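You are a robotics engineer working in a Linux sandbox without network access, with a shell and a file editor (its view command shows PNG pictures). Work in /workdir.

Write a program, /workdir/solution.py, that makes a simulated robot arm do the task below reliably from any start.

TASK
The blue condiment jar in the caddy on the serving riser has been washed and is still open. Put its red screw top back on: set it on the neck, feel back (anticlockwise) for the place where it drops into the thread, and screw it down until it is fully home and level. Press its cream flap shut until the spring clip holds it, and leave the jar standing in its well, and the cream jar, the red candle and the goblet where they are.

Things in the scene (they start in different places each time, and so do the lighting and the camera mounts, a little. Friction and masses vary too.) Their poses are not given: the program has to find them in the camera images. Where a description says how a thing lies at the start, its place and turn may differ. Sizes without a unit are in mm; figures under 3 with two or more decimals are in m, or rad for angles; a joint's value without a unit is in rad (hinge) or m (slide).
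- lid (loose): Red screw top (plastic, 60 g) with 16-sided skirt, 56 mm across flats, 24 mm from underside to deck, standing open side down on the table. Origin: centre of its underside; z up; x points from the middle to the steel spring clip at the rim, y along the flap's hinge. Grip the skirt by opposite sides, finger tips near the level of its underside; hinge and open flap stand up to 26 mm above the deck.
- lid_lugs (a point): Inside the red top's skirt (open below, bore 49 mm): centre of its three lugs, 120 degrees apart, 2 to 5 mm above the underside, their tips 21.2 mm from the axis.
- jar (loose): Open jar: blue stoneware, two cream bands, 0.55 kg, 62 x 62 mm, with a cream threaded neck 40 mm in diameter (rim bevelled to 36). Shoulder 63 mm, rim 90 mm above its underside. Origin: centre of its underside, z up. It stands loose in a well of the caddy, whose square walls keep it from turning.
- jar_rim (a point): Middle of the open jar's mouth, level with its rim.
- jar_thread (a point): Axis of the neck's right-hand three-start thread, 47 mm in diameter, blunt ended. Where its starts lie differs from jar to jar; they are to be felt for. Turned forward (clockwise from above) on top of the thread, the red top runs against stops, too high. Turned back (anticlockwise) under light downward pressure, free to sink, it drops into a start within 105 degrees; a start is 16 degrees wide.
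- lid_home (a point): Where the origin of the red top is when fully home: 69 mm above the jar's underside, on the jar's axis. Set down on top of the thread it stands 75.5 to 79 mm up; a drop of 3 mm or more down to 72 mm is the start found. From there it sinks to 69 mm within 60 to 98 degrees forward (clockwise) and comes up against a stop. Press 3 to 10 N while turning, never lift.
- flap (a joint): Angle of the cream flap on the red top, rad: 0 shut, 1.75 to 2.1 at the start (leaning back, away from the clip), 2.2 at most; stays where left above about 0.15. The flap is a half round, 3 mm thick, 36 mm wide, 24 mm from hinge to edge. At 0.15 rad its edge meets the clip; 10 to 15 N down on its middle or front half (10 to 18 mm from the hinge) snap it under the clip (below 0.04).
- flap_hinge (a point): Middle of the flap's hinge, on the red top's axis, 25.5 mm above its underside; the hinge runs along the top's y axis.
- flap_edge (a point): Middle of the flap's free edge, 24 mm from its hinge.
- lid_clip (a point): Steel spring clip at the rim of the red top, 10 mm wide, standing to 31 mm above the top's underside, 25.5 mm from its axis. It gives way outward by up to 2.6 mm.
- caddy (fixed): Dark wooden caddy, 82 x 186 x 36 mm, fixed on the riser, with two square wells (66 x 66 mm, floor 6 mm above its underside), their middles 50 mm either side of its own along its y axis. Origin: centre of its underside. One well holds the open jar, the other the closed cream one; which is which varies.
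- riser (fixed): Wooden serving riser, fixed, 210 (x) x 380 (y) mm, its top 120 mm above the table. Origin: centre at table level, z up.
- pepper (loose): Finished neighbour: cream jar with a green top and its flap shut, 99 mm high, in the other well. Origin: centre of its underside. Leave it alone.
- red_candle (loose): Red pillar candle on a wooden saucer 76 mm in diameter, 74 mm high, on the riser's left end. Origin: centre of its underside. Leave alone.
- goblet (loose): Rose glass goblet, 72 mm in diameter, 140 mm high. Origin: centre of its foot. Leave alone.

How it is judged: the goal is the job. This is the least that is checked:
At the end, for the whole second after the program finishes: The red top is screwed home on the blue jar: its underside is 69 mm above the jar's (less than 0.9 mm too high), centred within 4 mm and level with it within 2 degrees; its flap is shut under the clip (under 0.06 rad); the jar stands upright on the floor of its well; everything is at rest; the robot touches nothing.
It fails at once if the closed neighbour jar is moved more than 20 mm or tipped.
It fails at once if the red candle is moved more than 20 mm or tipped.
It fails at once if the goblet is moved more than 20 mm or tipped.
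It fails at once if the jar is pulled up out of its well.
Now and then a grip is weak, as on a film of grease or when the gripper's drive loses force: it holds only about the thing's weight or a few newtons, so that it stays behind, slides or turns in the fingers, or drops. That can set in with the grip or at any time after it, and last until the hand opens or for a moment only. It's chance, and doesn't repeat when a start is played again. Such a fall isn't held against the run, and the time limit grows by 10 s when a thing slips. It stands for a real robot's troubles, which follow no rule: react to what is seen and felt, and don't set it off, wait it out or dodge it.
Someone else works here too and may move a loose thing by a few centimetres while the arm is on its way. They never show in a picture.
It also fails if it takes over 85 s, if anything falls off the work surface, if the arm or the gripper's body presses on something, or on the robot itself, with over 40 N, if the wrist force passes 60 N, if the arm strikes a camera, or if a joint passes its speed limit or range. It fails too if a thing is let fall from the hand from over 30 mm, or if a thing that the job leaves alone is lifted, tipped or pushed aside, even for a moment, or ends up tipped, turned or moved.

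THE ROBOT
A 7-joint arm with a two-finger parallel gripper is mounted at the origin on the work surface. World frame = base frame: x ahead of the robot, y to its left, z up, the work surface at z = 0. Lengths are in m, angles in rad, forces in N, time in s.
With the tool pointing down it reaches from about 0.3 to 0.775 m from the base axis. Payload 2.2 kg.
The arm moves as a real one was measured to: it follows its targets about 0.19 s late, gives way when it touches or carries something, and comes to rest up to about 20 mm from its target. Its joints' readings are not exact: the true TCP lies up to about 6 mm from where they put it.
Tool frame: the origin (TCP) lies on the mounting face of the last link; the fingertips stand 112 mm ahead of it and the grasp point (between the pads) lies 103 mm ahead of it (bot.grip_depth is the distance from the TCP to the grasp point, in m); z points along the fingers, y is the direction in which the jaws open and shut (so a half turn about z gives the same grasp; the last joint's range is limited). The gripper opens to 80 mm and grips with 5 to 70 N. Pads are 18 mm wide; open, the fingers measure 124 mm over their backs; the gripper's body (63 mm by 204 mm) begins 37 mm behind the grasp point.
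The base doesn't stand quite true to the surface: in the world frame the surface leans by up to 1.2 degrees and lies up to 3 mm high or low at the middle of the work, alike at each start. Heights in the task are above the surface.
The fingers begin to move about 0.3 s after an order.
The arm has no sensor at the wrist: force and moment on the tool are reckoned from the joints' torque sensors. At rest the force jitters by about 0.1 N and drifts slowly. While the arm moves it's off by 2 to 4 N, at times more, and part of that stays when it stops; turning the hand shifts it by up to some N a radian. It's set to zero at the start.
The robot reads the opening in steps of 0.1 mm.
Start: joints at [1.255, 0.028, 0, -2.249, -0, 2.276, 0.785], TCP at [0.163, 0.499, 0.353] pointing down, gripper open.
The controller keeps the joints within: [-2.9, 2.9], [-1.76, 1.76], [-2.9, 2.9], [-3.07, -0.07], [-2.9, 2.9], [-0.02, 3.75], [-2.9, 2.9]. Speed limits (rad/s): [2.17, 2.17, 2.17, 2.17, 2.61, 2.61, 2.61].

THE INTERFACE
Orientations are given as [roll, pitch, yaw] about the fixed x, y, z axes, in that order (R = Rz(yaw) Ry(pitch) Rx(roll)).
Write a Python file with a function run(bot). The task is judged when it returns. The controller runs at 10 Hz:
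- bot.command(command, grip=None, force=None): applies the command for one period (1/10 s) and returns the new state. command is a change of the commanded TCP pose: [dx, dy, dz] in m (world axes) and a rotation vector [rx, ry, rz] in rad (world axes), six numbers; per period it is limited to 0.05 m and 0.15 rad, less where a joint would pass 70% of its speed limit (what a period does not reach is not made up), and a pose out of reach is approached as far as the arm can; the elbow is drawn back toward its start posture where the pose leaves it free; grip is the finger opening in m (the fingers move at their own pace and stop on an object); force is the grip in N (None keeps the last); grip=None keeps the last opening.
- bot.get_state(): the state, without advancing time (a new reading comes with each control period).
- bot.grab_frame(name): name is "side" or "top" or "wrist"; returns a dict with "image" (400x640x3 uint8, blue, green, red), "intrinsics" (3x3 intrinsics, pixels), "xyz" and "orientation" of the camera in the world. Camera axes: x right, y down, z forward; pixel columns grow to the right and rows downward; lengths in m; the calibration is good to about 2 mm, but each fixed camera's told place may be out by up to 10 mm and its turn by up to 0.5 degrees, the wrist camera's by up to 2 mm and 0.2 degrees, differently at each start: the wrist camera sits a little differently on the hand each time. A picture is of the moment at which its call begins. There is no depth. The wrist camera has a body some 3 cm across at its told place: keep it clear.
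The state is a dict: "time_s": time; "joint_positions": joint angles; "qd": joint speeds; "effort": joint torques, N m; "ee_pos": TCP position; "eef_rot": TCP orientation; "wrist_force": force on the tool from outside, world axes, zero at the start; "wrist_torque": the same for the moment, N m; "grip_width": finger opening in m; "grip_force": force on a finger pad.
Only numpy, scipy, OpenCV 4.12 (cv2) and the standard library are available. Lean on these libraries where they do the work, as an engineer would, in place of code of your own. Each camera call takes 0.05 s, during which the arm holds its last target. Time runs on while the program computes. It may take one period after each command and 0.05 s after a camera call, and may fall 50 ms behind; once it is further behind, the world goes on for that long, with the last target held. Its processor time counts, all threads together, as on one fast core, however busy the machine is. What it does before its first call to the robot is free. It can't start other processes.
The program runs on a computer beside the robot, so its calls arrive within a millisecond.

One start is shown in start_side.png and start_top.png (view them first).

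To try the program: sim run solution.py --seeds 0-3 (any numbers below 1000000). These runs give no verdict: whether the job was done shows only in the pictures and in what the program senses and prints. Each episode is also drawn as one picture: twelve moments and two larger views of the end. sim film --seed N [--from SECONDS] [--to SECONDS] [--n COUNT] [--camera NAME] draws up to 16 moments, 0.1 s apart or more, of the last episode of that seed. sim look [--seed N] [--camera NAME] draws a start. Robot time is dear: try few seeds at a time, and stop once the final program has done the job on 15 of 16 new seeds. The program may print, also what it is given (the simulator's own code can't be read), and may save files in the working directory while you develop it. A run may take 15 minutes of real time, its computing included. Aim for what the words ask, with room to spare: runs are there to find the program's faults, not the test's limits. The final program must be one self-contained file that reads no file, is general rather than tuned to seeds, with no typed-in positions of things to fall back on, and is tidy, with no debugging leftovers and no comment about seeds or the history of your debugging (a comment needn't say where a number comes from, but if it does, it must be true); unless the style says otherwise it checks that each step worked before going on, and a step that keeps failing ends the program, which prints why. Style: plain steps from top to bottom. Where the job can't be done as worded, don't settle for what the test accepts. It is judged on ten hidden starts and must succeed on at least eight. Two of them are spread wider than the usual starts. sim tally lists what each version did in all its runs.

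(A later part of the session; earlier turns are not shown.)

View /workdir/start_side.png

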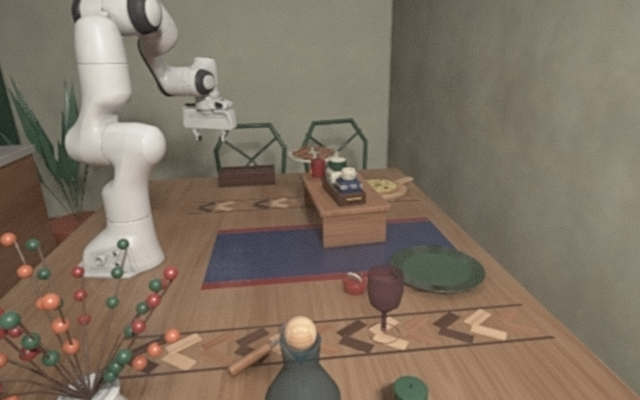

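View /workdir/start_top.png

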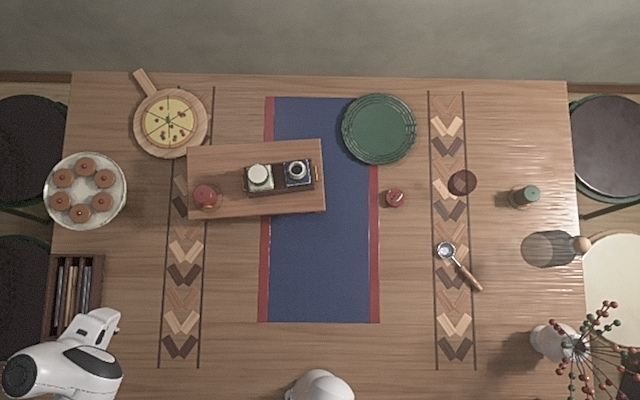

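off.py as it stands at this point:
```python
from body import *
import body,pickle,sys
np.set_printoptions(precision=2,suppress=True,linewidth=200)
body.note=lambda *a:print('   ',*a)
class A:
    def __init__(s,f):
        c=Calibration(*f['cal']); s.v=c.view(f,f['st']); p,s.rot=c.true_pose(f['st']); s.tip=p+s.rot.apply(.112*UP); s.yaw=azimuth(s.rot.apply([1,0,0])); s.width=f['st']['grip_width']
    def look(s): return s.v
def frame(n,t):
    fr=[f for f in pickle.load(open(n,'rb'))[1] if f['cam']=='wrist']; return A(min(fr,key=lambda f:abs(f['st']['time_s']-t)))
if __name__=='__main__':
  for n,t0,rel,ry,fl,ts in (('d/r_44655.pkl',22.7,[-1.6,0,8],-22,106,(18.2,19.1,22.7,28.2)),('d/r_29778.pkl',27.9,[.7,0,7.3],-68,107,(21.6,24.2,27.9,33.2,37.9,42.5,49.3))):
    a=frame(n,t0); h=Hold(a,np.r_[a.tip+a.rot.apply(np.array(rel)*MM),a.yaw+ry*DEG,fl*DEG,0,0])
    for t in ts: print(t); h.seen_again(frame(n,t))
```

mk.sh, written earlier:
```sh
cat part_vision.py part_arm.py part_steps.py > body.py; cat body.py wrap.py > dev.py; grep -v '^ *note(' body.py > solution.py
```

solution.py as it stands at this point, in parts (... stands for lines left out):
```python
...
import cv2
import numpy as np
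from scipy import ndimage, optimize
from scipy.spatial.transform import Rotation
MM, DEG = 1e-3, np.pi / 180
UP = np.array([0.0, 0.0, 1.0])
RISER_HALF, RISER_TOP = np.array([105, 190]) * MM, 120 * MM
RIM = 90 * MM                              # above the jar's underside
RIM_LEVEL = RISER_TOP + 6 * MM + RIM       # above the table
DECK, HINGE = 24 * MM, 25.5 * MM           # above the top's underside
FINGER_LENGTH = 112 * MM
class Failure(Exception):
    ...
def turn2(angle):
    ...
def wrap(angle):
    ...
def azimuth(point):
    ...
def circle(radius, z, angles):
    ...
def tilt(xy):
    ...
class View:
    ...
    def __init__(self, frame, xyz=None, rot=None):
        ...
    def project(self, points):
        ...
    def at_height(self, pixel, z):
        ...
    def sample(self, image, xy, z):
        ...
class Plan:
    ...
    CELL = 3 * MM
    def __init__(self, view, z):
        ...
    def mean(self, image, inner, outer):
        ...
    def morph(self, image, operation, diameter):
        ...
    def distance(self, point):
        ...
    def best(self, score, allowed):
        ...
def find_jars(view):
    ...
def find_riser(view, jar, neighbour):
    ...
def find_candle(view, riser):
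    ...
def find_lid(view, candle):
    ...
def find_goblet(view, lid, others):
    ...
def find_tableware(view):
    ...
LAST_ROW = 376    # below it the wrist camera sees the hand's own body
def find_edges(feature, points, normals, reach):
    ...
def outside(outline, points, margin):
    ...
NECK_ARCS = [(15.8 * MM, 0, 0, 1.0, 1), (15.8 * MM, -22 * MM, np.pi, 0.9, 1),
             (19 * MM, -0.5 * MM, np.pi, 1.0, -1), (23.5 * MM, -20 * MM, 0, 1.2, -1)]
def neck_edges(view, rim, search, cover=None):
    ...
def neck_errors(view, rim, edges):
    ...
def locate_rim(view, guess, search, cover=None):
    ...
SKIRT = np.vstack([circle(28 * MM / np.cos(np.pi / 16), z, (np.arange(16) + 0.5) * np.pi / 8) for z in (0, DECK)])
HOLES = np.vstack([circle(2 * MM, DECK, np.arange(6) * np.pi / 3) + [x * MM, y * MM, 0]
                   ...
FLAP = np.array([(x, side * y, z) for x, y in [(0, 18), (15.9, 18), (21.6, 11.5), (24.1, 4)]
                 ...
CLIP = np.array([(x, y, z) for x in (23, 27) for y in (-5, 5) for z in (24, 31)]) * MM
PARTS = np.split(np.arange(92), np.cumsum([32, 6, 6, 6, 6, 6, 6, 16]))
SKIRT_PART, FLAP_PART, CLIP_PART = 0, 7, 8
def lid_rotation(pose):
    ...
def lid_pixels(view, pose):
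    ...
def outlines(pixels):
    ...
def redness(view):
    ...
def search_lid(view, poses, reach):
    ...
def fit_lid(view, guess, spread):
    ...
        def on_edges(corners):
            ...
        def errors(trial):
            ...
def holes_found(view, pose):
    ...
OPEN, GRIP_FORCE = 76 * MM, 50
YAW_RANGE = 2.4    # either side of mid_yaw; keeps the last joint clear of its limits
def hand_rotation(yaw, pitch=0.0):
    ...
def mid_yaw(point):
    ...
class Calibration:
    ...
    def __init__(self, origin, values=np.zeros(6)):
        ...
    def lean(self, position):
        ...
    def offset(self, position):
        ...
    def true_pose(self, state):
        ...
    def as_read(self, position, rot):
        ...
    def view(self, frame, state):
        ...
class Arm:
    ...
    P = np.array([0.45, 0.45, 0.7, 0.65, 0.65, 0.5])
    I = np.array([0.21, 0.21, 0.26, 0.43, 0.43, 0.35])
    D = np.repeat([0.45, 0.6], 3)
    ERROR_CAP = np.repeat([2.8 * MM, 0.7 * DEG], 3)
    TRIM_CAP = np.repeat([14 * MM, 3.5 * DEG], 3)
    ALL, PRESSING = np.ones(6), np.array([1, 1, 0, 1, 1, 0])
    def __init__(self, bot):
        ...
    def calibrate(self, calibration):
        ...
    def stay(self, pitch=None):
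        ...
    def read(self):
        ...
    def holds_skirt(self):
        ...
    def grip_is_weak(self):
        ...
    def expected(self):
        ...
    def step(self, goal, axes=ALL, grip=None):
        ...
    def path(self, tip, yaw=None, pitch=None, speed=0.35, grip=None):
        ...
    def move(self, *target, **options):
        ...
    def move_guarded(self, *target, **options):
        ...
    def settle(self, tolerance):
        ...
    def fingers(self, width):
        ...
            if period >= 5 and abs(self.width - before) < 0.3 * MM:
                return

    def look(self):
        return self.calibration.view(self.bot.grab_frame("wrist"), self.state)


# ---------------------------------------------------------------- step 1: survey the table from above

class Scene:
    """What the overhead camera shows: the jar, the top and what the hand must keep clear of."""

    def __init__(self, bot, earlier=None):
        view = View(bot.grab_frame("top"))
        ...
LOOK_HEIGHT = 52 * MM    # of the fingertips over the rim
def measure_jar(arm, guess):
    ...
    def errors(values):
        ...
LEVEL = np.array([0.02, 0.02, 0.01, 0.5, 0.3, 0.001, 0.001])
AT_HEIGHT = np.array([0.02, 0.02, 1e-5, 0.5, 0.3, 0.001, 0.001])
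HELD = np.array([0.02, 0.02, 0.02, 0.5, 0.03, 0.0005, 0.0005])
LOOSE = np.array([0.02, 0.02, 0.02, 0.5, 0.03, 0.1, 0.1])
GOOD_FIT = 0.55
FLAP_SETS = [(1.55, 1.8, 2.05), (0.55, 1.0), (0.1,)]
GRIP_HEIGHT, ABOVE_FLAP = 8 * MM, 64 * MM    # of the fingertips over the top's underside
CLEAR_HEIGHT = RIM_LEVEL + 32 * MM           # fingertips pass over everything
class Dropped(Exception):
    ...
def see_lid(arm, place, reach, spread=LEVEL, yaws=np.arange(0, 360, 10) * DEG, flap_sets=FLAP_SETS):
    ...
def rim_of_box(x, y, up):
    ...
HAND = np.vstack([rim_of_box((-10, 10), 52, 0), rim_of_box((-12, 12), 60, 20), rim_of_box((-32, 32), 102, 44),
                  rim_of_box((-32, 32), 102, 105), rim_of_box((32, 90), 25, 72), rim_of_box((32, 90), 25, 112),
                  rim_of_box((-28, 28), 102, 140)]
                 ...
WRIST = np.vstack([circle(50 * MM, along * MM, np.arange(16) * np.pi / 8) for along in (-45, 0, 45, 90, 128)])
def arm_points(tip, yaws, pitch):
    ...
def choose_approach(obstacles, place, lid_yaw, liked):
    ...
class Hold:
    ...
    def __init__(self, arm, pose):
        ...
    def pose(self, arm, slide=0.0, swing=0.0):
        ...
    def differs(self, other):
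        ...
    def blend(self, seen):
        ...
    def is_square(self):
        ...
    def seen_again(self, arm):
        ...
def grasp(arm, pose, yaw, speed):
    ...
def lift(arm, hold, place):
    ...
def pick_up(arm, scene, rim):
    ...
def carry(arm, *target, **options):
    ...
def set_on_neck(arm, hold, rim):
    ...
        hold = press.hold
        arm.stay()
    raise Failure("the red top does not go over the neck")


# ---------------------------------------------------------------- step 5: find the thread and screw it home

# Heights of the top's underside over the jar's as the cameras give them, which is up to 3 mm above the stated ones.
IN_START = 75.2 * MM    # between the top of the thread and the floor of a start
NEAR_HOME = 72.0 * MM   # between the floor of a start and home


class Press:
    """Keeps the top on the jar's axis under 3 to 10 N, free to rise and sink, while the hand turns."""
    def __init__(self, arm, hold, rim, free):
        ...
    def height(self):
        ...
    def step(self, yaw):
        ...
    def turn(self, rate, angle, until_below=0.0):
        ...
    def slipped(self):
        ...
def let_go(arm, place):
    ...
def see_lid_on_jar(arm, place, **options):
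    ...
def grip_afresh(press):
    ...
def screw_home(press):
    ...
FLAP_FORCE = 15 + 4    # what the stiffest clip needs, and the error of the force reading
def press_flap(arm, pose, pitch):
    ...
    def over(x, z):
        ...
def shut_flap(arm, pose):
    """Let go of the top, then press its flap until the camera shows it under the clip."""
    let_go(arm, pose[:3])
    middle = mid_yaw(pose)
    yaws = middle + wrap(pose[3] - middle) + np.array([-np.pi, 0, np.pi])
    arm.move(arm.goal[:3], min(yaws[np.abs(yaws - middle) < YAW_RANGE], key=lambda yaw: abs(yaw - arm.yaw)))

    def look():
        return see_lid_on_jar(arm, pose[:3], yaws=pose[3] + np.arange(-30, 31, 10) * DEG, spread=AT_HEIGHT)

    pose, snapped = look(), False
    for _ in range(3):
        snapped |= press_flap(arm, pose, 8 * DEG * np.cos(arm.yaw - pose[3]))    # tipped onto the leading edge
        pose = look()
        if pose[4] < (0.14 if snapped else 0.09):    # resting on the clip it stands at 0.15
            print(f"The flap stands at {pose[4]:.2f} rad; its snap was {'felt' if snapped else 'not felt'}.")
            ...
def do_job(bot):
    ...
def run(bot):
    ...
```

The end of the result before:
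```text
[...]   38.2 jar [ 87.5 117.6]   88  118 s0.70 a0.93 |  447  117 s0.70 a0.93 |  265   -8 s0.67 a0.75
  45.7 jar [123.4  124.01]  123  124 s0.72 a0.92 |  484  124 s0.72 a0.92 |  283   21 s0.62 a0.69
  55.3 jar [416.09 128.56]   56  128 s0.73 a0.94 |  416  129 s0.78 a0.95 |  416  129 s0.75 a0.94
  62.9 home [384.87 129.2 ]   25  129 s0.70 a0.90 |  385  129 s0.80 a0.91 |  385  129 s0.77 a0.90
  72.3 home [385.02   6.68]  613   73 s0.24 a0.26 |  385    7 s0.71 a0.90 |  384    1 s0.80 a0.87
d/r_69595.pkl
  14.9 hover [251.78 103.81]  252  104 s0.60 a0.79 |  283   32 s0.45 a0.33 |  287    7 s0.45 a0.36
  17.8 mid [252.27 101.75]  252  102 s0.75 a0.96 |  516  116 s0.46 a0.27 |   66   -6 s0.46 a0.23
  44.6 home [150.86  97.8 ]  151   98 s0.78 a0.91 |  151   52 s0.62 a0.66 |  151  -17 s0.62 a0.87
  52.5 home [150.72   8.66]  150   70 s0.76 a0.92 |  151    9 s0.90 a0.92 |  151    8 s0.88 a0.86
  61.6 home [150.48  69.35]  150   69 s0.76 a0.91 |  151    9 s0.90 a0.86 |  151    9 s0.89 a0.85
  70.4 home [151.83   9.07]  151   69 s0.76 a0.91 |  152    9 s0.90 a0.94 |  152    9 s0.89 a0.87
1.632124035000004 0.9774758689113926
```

```bash
cd /workdir && python3 - <<'E'
s=open('body_old.py').read()
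i=s.index("# ---------------------------------------------------------------- step 1")
open('part_steps.py','w').write(s[i:])
E
sh mk.sh; md5sum solution.py
cat > t11.py <<'E'
from off import *
import glob,os,time
rec=[]
body.note=lambda *a:rec.append(a)
for n in sorted(glob.glob('d/r_*.pkl'),key=os.path.getmtime)[-15:]:
    log,fr,m=pickle.load(open(n,'rb')); fr=[f for f in fr if f['cam']=='wrist']
    home=max([t for t,w in m if w=='forward']+[0]) or 999; p0=None
    for t in sorted({t for t,w in m if w=='see' and t>home}):
        f=min(fr,key=lambda f:abs(f['st']['time_s']-t)); a=A(f); rim=f['cal'][0]-.112*UP
        place=np.r_[rim[:2],rim[2]-.0192]
        if p0 is None:
            p0=see_lid(a,place,.012,spread=AT_HEIGHT); ys=p0[3]+np.arange(-30,31,10)*DEG
            sc=[search_lid(a.v,[np.r_[place,y,fl,0,0] for y in ys],.012)[0][1] for fl in (.08,p0[4])]
            print(n,'open %.0f scores %.2f %.2f'%(p0[4]/DEG,*sc),'z free %.1f'%((fit_lid(a.v,p0,LEVEL)[0][2]-rim[2]+RIM)/MM)); continue
        sc=[search_lid(a.v,[np.r_[place,y,fl,0,0] for y in ys],.012)[0][1] for fl in (.08,p0[4])]
        p=see_lid(a,place,.012,spread=AT_HEIGHT,yaws=ys,flap_sets=[(.08,p0[4])])
        q=fit_lid(a.v,p,LEVEL); r=fit_lid(a.v,p,np.r_[LEVEL[:5],.1,.1]); r2=fit_lid(a.v,p,np.r_[AT_HEIGHT[:5],.1,.1])
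        print('    %.0f'%t,'away' if np.cos(a.yaw-p[3])<0 else 'near','scores %.2f %.2f'%tuple(sc),'fixed %.1f'%(p[4]/DEG),'zfree %.1f (%.1f)'%(q[0][4]/DEG,(q[0][2]-rim[2]+RIM)/MM),'tiltfree %.1f'%(r[0][4]/DEG),r[0][5:]/DEG,'%.1f'%(r2[0][4]/DEG))
E
python3 t11.py
```

```text
c9b701823f226f17af79623754428e72  solution.py
d/r_44655.pkl open 109 scores 0.30 0.72 z free 75.6
    52 near scores 0.83 0.20 fixed -7.2 zfree 1.1 (74.2) tiltfree -8.2 [-1.89 -2.82] -6.3
d/r_71034.pkl open 124 scores 0.09 0.74 z free 71.1
    45 near scores 0.79 0.23 fixed -0.6 zfree 1.9 (71.9) tiltfree -6.7 [ 0.77 -3.11] -7.7
d/r_91843.pkl open 115 scores 0.40 0.74 z free 70.2
    52 away scores 0.89 0.61 fixed 5.3 zfree 5.3 (70.9) tiltfree 4.4 [0.7  1.48] 5.0
d/r_91098.pkl open 112 scores 0.44 0.71 z free 69.9
    44 away scores 0.89 0.64 fixed 5.1 zfree 6.2 (69.9) tiltfree 6.0 [-1.28  0.35] 4.8
d/r_79243.pkl open 114 scores 0.13 0.73 z free 70.6
    43 near scores 0.84 0.23 fixed 1.8 zfree 3.3 (71.9) tiltfree -6.3 [ 2.46 -2.29] -2.3
d/r_37998.pkl open 116 scores 0.45 0.73 z free 72.6
    47 away scores 0.85 0.58 fixed 3.4 zfree 1.1 (72.2) tiltfree 0.9 [-1.31  0.61] 3.4
d/r_70314.pkl open 113 scores 0.45 0.73 z free 69.3
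    46 away scores 0.87 0.60 fixed 4.0 zfree 5.8 (69.8) tiltfree 4.9 [1.42 0.65] 3.4
d/r_29778.pkl open 108 scores 0.09 0.72 z free 73.3
    54 near scores 0.84 0.21 fixed -2.2 zfree 2.1 (73.3) tiltfree -8.0 [ 1.38 -3.39] -4.6
d/r_57529.pkl open 122 scores 0.15 0.73 z free 70.8
    53 near scores 0.73 0.31 fixed 1.3 zfree 2.8 (71.7) tiltfree -5.9 [ 2.33 -1.72] -4.7
d/r_53807.pkl open 110 scores 0.12 0.73 z free 70.5
    56 near scores 0.63 0.30 fixed 0.5 zfree 1.2 (71.4) tiltfree -5.6 [ 2.22 -1.15] -3.4
d/r_87740.pkl open 127 scores 0.13 0.74 z free 73.6
    79 near scores 0.74 0.27 fixed -3.0 zfree 3.6 (73.8) tiltfree -6.7 [ 3.77 -1.8 ] -6.5
d/r_39952.pkl open 113 scores 0.12 0.74 z free 70.5
    51 near scores 0.57 0.34 fixed 14.4 zfree 15.8 (72.3) tiltfree 12.5 [ 1.81 -0.51] 10.9
    58 near scores 0.60 0.34 fixed -0.3 zfree 1.8 (72.3) tiltfree -5.7 [2.72 0.03] -2.6
d/r_61643.pkl open 103 scores 0.47 0.69 z free 69.2
    42 away scores 0.87 0.69 fixed 3.9 zfree 5.1 (69.8) tiltfree 5.0 [1.04 0.99] 3.3
d/r_47912.pkl open 129 scores 0.08 0.74 z free 70.5
    72 near scores 0.80 0.24 fixed 1.3 zfree 2.0 (71.3) tiltfree -6.2 [ 2.08 -2.31] -6.4
d/r_69595.pkl open 98 scores 0.63 0.80 z free 72.4
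    53 away scores 0.88 0.71 fixed 8.3 zfree 5.7 (72.1) tiltfree 4.7 [1.7  0.47] 8.0
    62 away scores 0.89 0.71 fixed 8.6 zfree 5.8 (72.4) tiltfree 4.7 [1.66 0.45] 8.3
    70 away scores 0.88 0.71 fixed 8.6 zfree 5.5 (72.5) tiltfree 4.7 [1.84 0.15] 8.3
```

```bash
cd /workdir && python3 - <<'E'
s=open('part_steps.py').read()
old=s[s.index("\n    def look():"):s.index("            print(f\"The flap stands")]
new='''    near = pose[3] + np.arange(-30, 31, 10) * DEG
    pose, snapped = see_lid_on_jar(arm, pose[:3], yaws=near, spread=AT_HEIGHT), False
    for _ in range(3):
        snapped |= press_flap(arm, pose, 8 * DEG * np.cos(arm.yaw - pose[3]))    # tipped onto the leading edge
        # The flap is now down or still leaning back; from behind, one half raised would look like a shut one.
        pose[4] = see_lid_on_jar(arm, pose[:3], yaws=near, flap_sets=[(0.08, 1.8, 2.05)])[4]
        note("flap", pose[4] / DEG, snapped)
        if pose[4] < (0.17 if snapped else 0.12):    # shut it reads up to 0.11, resting on the clip about 0.27
'''
s=s.replace(old,new)
s=s.replace("print(f\"The flap stands at {pose[4]:.2f} rad;","print(f\"The flap reads {pose[4]:.2f} rad;")
open('part_steps.py','w').write(s)
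E
sh mk.sh; awk 'length>120' solution.py; sed -n '/^def shut_flap/,/^# ---/p' solution.py
cat > t12.py <<'E'
from off import *
import glob,os,time
body.note=lambda *a:0
for n in sorted(glob.glob('d/r_*.pkl'),key=os.path.getmtime)[-15:]:
    log,fr,m=pickle.load(open(n,'rb')); fr=[f for f in fr if f['cam']=='wrist']
    home=max([t for t,w in m if w=='forward']+[0]) or 999; p0=None; o=[]
    for t in sorted({t for t,w in m if w=='see' and t>home}):
        f=min(fr,key=lambda f:abs(f['st']['time_s']-t)); a=A(f); rim=f['cal'][0]-.112*UP
        if p0 is None:
            place=np.r_[rim[:2],rim[2]-.0192]; p0=see_lid(a,place,.012,spread=AT_HEIGHT); ys=p0[3]+np.arange(-27,34,10)*DEG
            o.append(see_lid(a,place,.012,spread=AT_HEIGHT,yaws=ys)[4])
        o.append(see_lid(a,p0[:3],.012,yaws=ys,flap_sets=[(.08,1.8,2.05)])[4])
    if o: print(n,np.array(o))
E
python3 t12.py
```

```text
def shut_flap(arm, pose):
    """Let go of the top, then press its flap until the camera shows it under the clip."""
    let_go(arm, pose[:3])
    middle = mid_yaw(pose)
    yaws = middle + wrap(pose[3] - middle) + np.array([-np.pi, 0, np.pi])
    arm.move(arm.goal[:3], min(yaws[np.abs(yaws - middle) < YAW_RANGE], key=lambda yaw: abs(yaw - arm.yaw)))
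    near = pose[3] + np.arange(-30, 31, 10) * DEG
    pose, snapped = see_lid_on_jar(arm, pose[:3], yaws=near, spread=AT_HEIGHT), False
    for _ in range(3):
        snapped |= press_flap(arm, pose, 8 * DEG * np.cos(arm.yaw - pose[3]))    # tipped onto the leading edge
        # The flap is now down or still leaning back; from behind, one half raised would look like a shut one.
        pose[4] = see_lid_on_jar(arm, pose[:3], yaws=near, flap_sets=[(0.08, 1.8, 2.05)])[4]
        if pose[4] < (0.17 if snapped else 0.12):    # shut it reads up to 0.11, resting on the clip about 0.27
            print(f"The flap reads {pose[4]:.2f} rad; its snap was {'felt' if snapped else 'not felt'}.")
            return
        print("The flap is not under its clip; pressing again.")
    raise Failure("the flap does not stay under its clip")


# ---------------------------------------------------------------- the job
d/r_44655.pkl [1.9  1.81 0.02]
d/r_71034.pkl [2.17 2.16 0.04]
d/r_91843.pkl [2.01 2.   0.09]
d/r_91098.pkl [1.95 1.95 0.11]
d/r_79243.pkl [1.99 2.   0.06]
d/r_37998.pkl [2.02 2.03 0.02]
d/r_70314.pkl [1.97 1.96 0.1 ]
d/r_29778.pkl [1.9  1.84 0.04]
d/r_57529.pkl [2.13 2.13 0.06]
d/r_53807.pkl [1.92 1.93 0.02]
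d/r_87740.pkl [2.21 2.11 0.06]
d/r_39952.pkl [1.98 1.99 0.27 0.03]
d/r_61643.pkl [1.79 1.79 0.09]
d/r_47912.pkl [2.25 2.27 0.03]
d/r_69595.pkl [1.71 1.71 0.1  0.1  0.1 ]
```

```bash
cd /workdir && sed -i 's/which is up to 3 mm above the stated ones/up to 3.5 mm above the stated ones/' part_steps.py && sh mk.sh && md5sum solution.py; sim run solution.py --seeds 212-215 | tee final2.txt | sed -E 's/peaks \(.*limit\)//'
```

```text
2a8451660741f973d8a249e249be651e  solution.py
seed 212: ran (71.87 s, 0.47 s of it while the program computed)
  : {'wrist_N': 25.91, 'joint_speed': 0.54}
  printed:
    Gripping the top afresh on the jar.
    Gripping the top afresh on the jar.
    The top sank from 74.2 to 71.4 mm and met its stop.
    The flap reads 0.03 rad; its snap was felt.
    Done: the top is screwed home and its flap is shut.
seed 213: ran (52.22 s, 0.32 s of it while the program computed)
  : {'wrist_N': 14.26, 'joint_speed': 0.45}
  printed:
    The top sank from 74.9 to 72.1 mm and met its stop.
    The flap reads 0.09 rad; its snap was felt.
    Done: the top is screwed home and its flap is shut.
seed 214: ran (47.03 s, 0.42 s of it while the program computed)
  : {'wrist_N': 21.08, 'joint_speed': 0.47}; upsets: ['lid was moved 24 mm at 12.3 s']
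  printed:
    The top sank from 74.1 to 71.7 mm and met its stop.
    The flap reads 0.06 rad; its snap was felt.
    Done: the top is screwed home and its flap is shut.
seed 215: ran (55.23 s, 0.58 s of it while the program computed)
  : {'wrist_N': 21.38, 'joint_speed': 0.47}; upsets: ['lid was moved 25 mm at 12.9 s']
  printed:
    Gripping the top afresh on the jar.
    The top sank from 72.7 to 70.0 mm and met its stop.
    The flap reads 0.02 rad; its snap was felt.
    Done: the top is screwed home and its flap is shut.
seed 212 drawn, picture: /workdir/pics/film_38_212.png
seed 213 drawn, picture: /workdir/pics/film_38_213.png
seed 214 drawn, picture: /workdir/pics/film_38_214.png
seed 215 drawn, picture: /workdir/pics/film_38_215.png
4 run
```

```bash
cd /workdir && sim run solution.py --seeds 216-219 | tee -a final2.txt | sed -E 's/peaks \(.*limit\)//'
```

View /workdir/pics/film_38_212.png

```text
seed 216: ran (45.78 s, 0.98 s of it while the program computed)
  : {'wrist_N': 12.94, 'joint_speed': 0.49}; upsets: ['lid was moved 17 mm at 13.3 s']
  printed:
    The top sank from 72.3 to 69.7 mm and met its stop.
    The flap reads 0.08 rad; its snap was felt.
    Done: the top is screwed home and its flap is shut.
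seed 217: ran (44.72 s, 0.42 s of it while the program computed)
  : {'wrist_N': 19.9, 'joint_speed': 0.48}
  printed:
    The top sank from 74.6 to 71.7 mm and met its stop.
    The flap reads 0.02 rad; its snap was felt.
    Done: the top is screwed home and its flap is shut.
seed 218: ran (46.33 s, 0.53 s of it while the program computed)
  : {'wrist_N': 17.74, 'joint_speed': 0.46}; upsets: ['lid was moved 30 mm at 12.3 s']
  printed:
    The top sank from 74.5 to 71.5 mm and met its stop.
    The flap reads 0.07 rad; its snap was felt.
    Done: the top is screwed home and its flap is shut.
seed 219: ran (60.85 s, 0.55 s of it while the program computed)
  : {'wrist_N': 12.57, 'joint_speed': 0.45}; upsets: ['lid was moved 19 mm at 11.2 s']
  printed:
    The top caught on the rim; setting it down again.
    Gripping the top afresh on the jar.
    The top sank from 75.0 to 70.4 mm and met its stop.
    The flap reads 0.01 rad; its snap was felt.
    Done: the top is screwed home and its flap is shut.
seed 216 drawn, picture: /workdir/pics/film_42_216.png
seed 217 drawn, picture: /workdir/pics/film_42_217.png
seed 218 drawn, picture: /workdir/pics/film_42_218.png
seed 219 drawn, picture: /workdir/pics/film_42_219.png
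4 run
```

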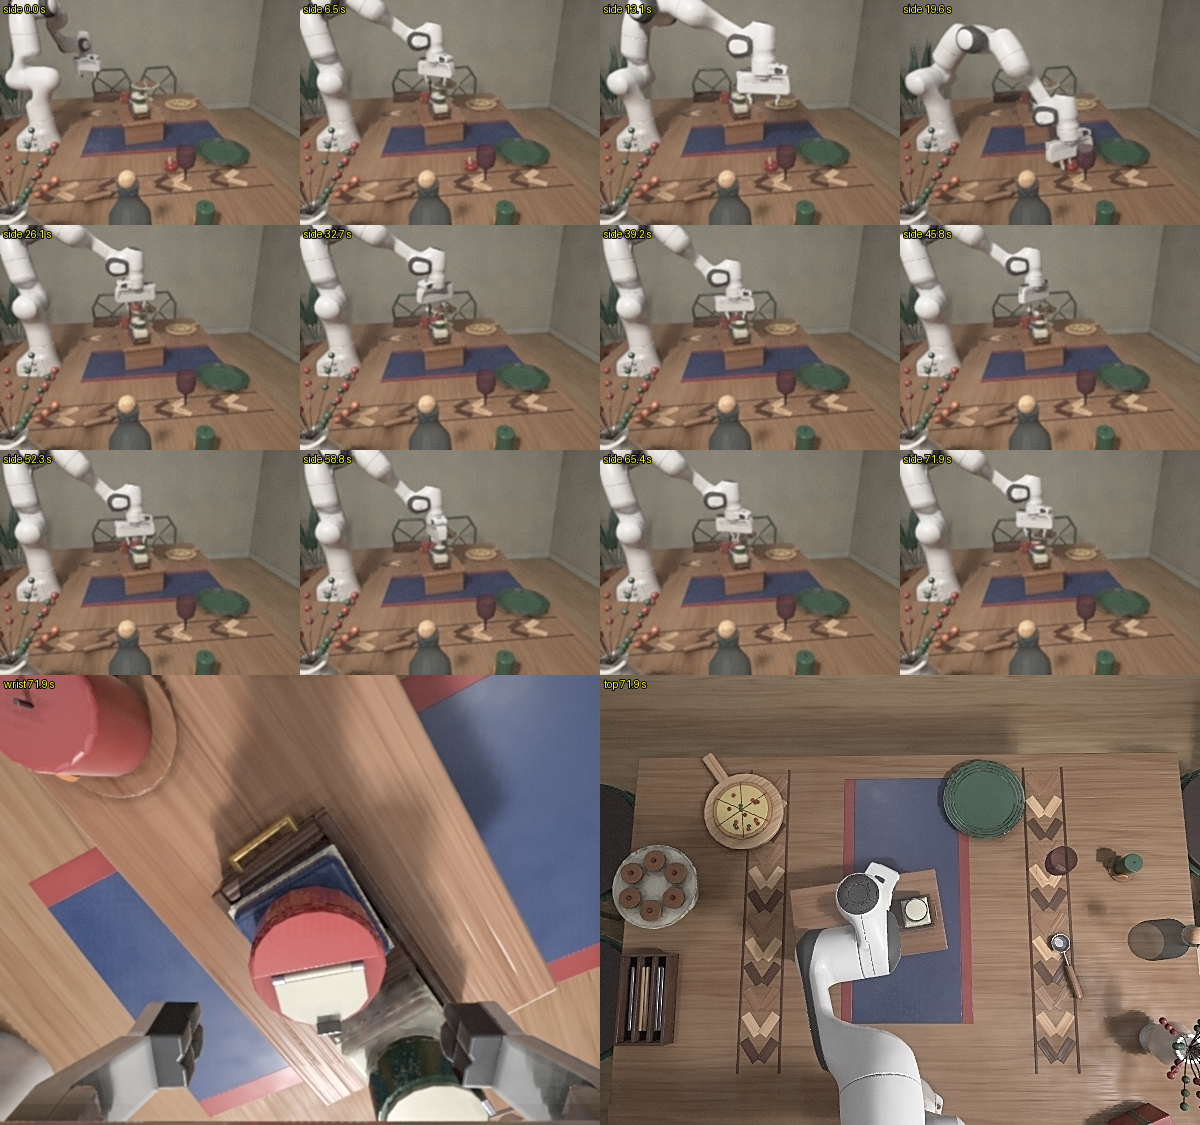

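```bash
cd /workdir && sim run solution.py --seeds 220-223 | tee -a final2.txt | sed -E 's/peaks \(.*limit\)//'
```

```text
seed 220: ran (47.21 s, 0.31 s of it while the program computed)
  : {'wrist_N': 20.39, 'joint_speed': 0.48}
  printed:
    The top sank from 74.0 to 71.2 mm and met its stop.
    The flap reads 0.07 rad; its snap was felt.
    Done: the top is screwed home and its flap is shut.
seed 221: ran (56.09 s, 0.89 s of it while the program computed)
  : {'wrist_N': 20.95, 'joint_speed': 0.45}; upsets: ['lid was moved 17 mm at 13.1 s']
  printed:
    Gripping the top afresh on the jar.
    The top sank from 73.4 to 70.8 mm and met its stop.
    The flap reads 0.02 rad; its snap was felt.
    Done: the top is screwed home and its flap is shut.
seed 222: ran (49.91 s, 1.11 s of it while the program computed)
  : {'wrist_N': 23.16, 'joint_speed': 0.45}; upsets: ['lid was moved 31 mm at 13.4 s']
  printed:
    The top sank from 72.6 to 69.9 mm and met its stop.
    The flap reads 0.10 rad; its snap was felt.
    Done: the top is screwed home and its flap is shut.
seed 223: ran (61.18 s, 1.18 s of it while the program computed)
  : {'wrist_N': 21.64, 'joint_speed': 0.5}; upsets: ['lid was moved 23 mm at 12.5 s']
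  printed:
    Gripping the top afresh on the jar.
    Gripping the top afresh on the jar.
    The top sank from 70.7 to 70.9 mm and met its stop.
    The flap reads 0.02 rad; its snap was felt.
    Done: the top is screwed home and its flap is shut.
seed 220 drawn, picture: /workdir/pics/film_46_220.png
seed 221 drawn, picture: /workdir/pics/film_46_221.png
seed 222 drawn, picture: /workdir/pics/film_46_222.png
seed 223 drawn, picture: /workdir/pics/film_46_223.png
4 run
```

```bash
cd /workdir && sim run solution.py --seeds 224-227 | tee -a final2.txt | sed -E 's/peaks \(.*limit\)//'; sim tally | tail -8; md5sum solution.py; python3 - <<'E'
import cv2,glob,numpy as np,os
ims=[]
for s in range(212,228):
    f=max(glob.glob(f'/workdir/pics/film_*_{s}.png'),key=os.path.getmtime); im=cv2.imread(f)[675:]
    c=cv2.resize(im[150:390,200:440],None,fx=1.6,fy=1.6,interpolation=cv2.INTER_CUBIC); cv2.putText(c,str(s),(5,22),0,.7,(0,255,255),2); ims.append(c)
cv2.imwrite('m.png',np.vstack([np.hstack(ims[i:i+4]) for i in range(0,16,4)]))
E
```

View /workdir/m.png

```text
seed 224: ran (42.55 s, 0.45 s of it while the program computed)
  : {'wrist_N': 20.32, 'joint_speed': 0.45}
  printed:
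    The top sank from 74.0 to 71.6 mm and met its stop.
    The flap reads 0.06 rad; its snap was felt.
    Done: the top is screwed home and its flap is shut.
seed 225: ran (47.47 s, 0.42 s of it while the program computed)
  : {'wrist_N': 21.07, 'joint_speed': 0.46}; upsets: ['lid was moved 20 mm at 11.8 s']
  printed:
    The top sank from 74.0 to 71.1 mm and met its stop.
    The flap reads -0.00 rad; its snap was felt.
    Done: the top is screwed home and its flap is shut.
seed 226: ran (44.65 s, 0.25 s of it while the program computed)
  : {'wrist_N': 17.35, 'joint_speed': 0.48}; upsets: ['lid was moved 32 mm at 12.7 s']
  printed:
    The top sank from 74.3 to 71.3 mm and met its stop.
    The flap reads 0.03 rad; its snap was felt.
    Done: the top is screwed home and its flap is shut.
seed 227: ran (70.23 s, 0.88 s of it while the program computed)
  : {'wrist_N': 19.79, 'joint_speed': 0.45}; upsets: ['lid was moved 24 mm at 15.2 s']
  printed:
    Gripping the top afresh on the jar.
    Gripping the top afresh on the jar.
    The top sank from 69.9 to 70.1 mm and met its stop.
    The flap reads -0.04 rad; its snap was felt.
    Done: the top is screwed home and its flap is shut.
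seed 224 drawn, picture: /workdir/pics/film_50_224.png
seed 225 drawn, picture: /workdir/pics/film_50_225.png
seed 226 drawn, picture: /workdir/pics/film_50_226.png
seed 227 drawn, picture: /workdir/pics/film_50_227.png
4 run
version 7, dev.py: 4 runs, on seeds 25,48,60,103; peak wrist force 22 N, highest fall 1 mm, largest shift of a thing to be left alone 0 mm
version 8, inj1.py: 1 runs, on seeds 104; peak wrist force 23 N, highest fall 3 mm, largest shift of a thing to be left alone 0 mm
version 9, inj2.py: 1 runs, on seeds 105; peak wrist force 20 N, highest fall 0 mm, largest shift of a thing to be left alone 0 mm
version 10, solution.py: 4 runs, on seeds 200-203; peak wrist force 26 N, highest fall 0 mm, largest shift of a thing to be left alone 0 mm
version 11, dev.py: 2 runs, on seeds 201,203; peak wrist force 22 N, highest fall 0 mm, largest shift of a thing to be left alone 0 mm
version 12, solution.py: 8 runs, on seeds 204-211; peak wrist force 25 N, highest fall 0 mm, largest shift of a thing to be left alone 0 mm
version 13, dev.py: 1 runs, on seeds 209; peak wrist force 26 N, highest fall 0 mm, largest shift of a thing to be left alone 0 mm
version 14, solution.py as it stands: 16 runs, on seeds 212-227; peak wrist force 26 N, highest fall 0 mm, largest shift of a thing to be left alone 0 mm
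2a8451660741f973d8a249e249be651e  solution.py
```

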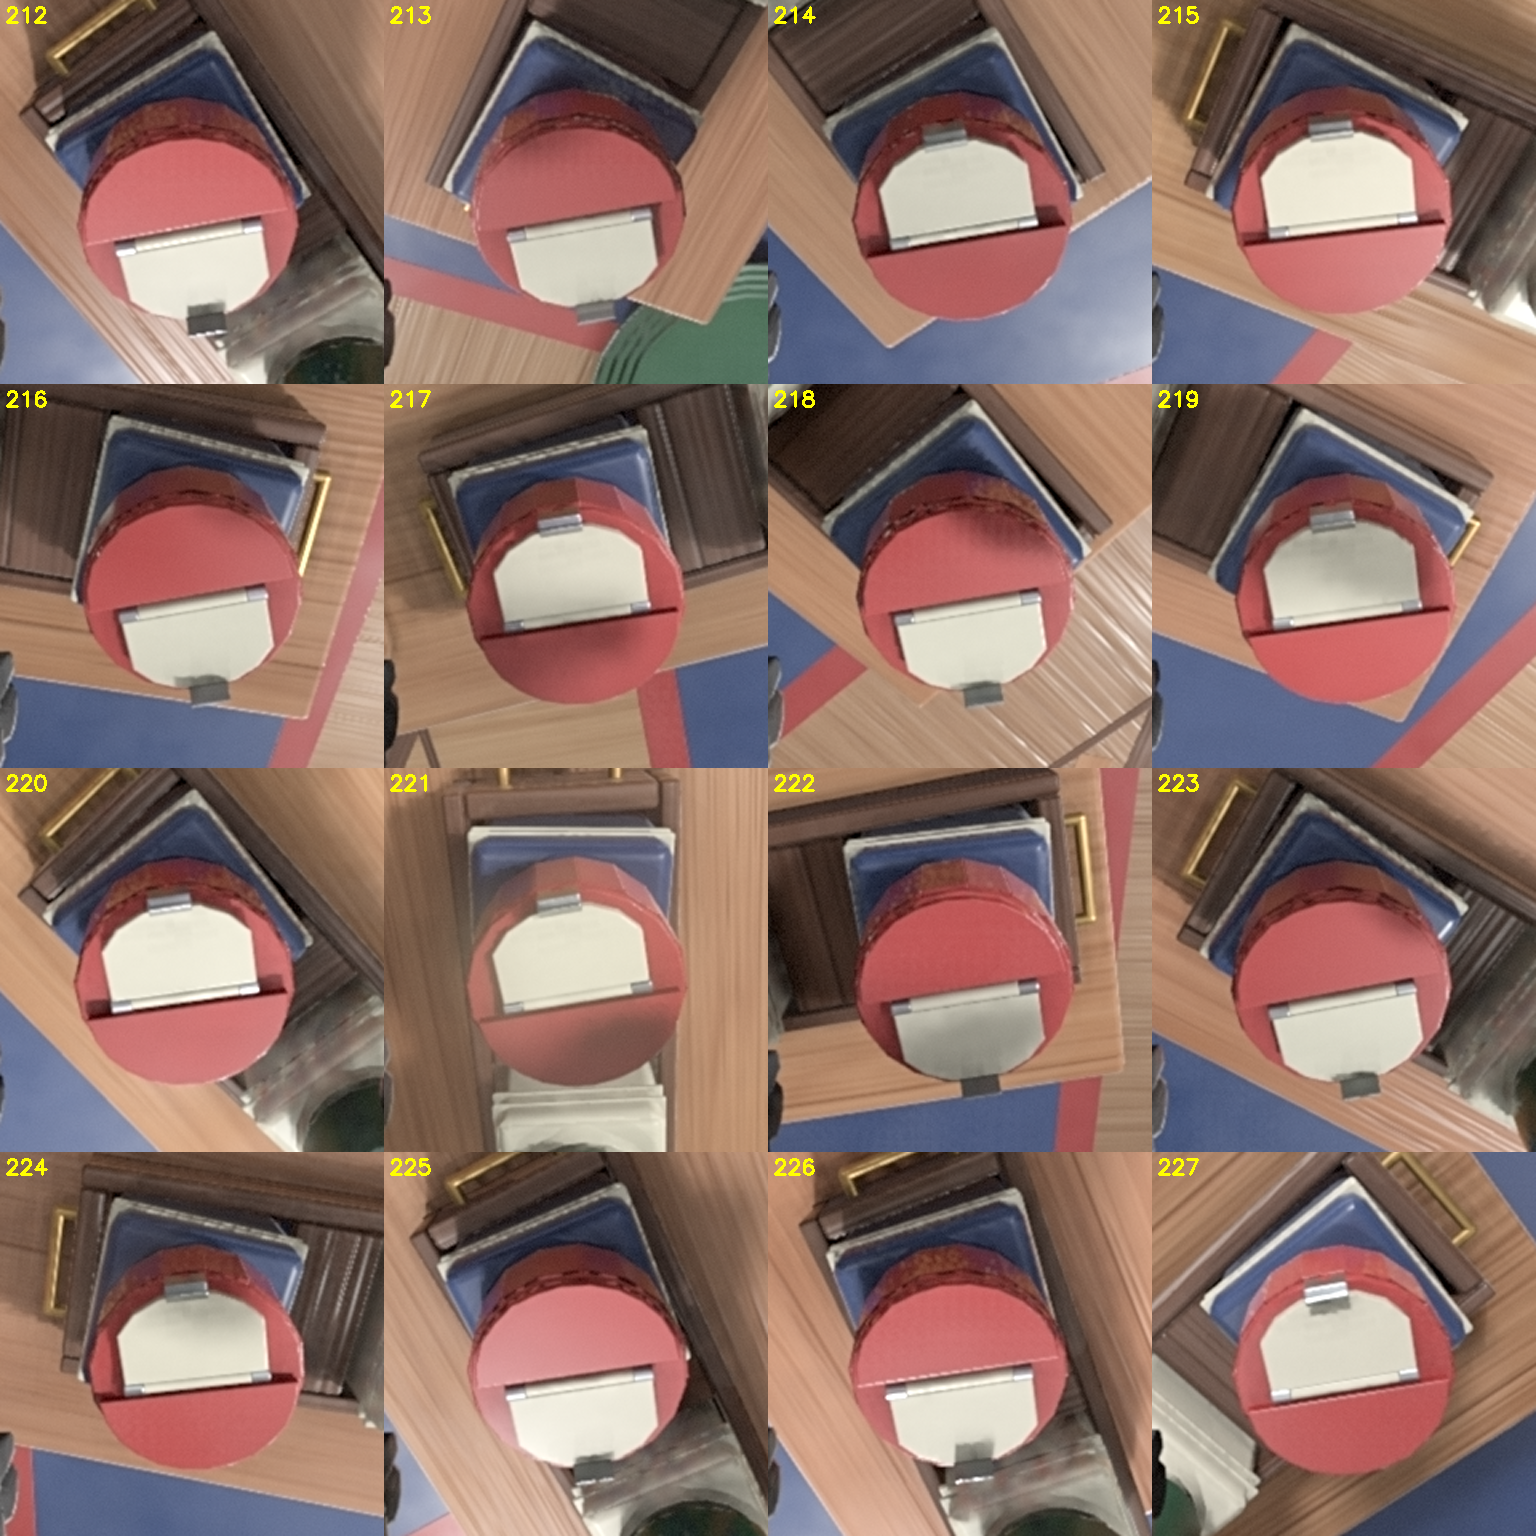

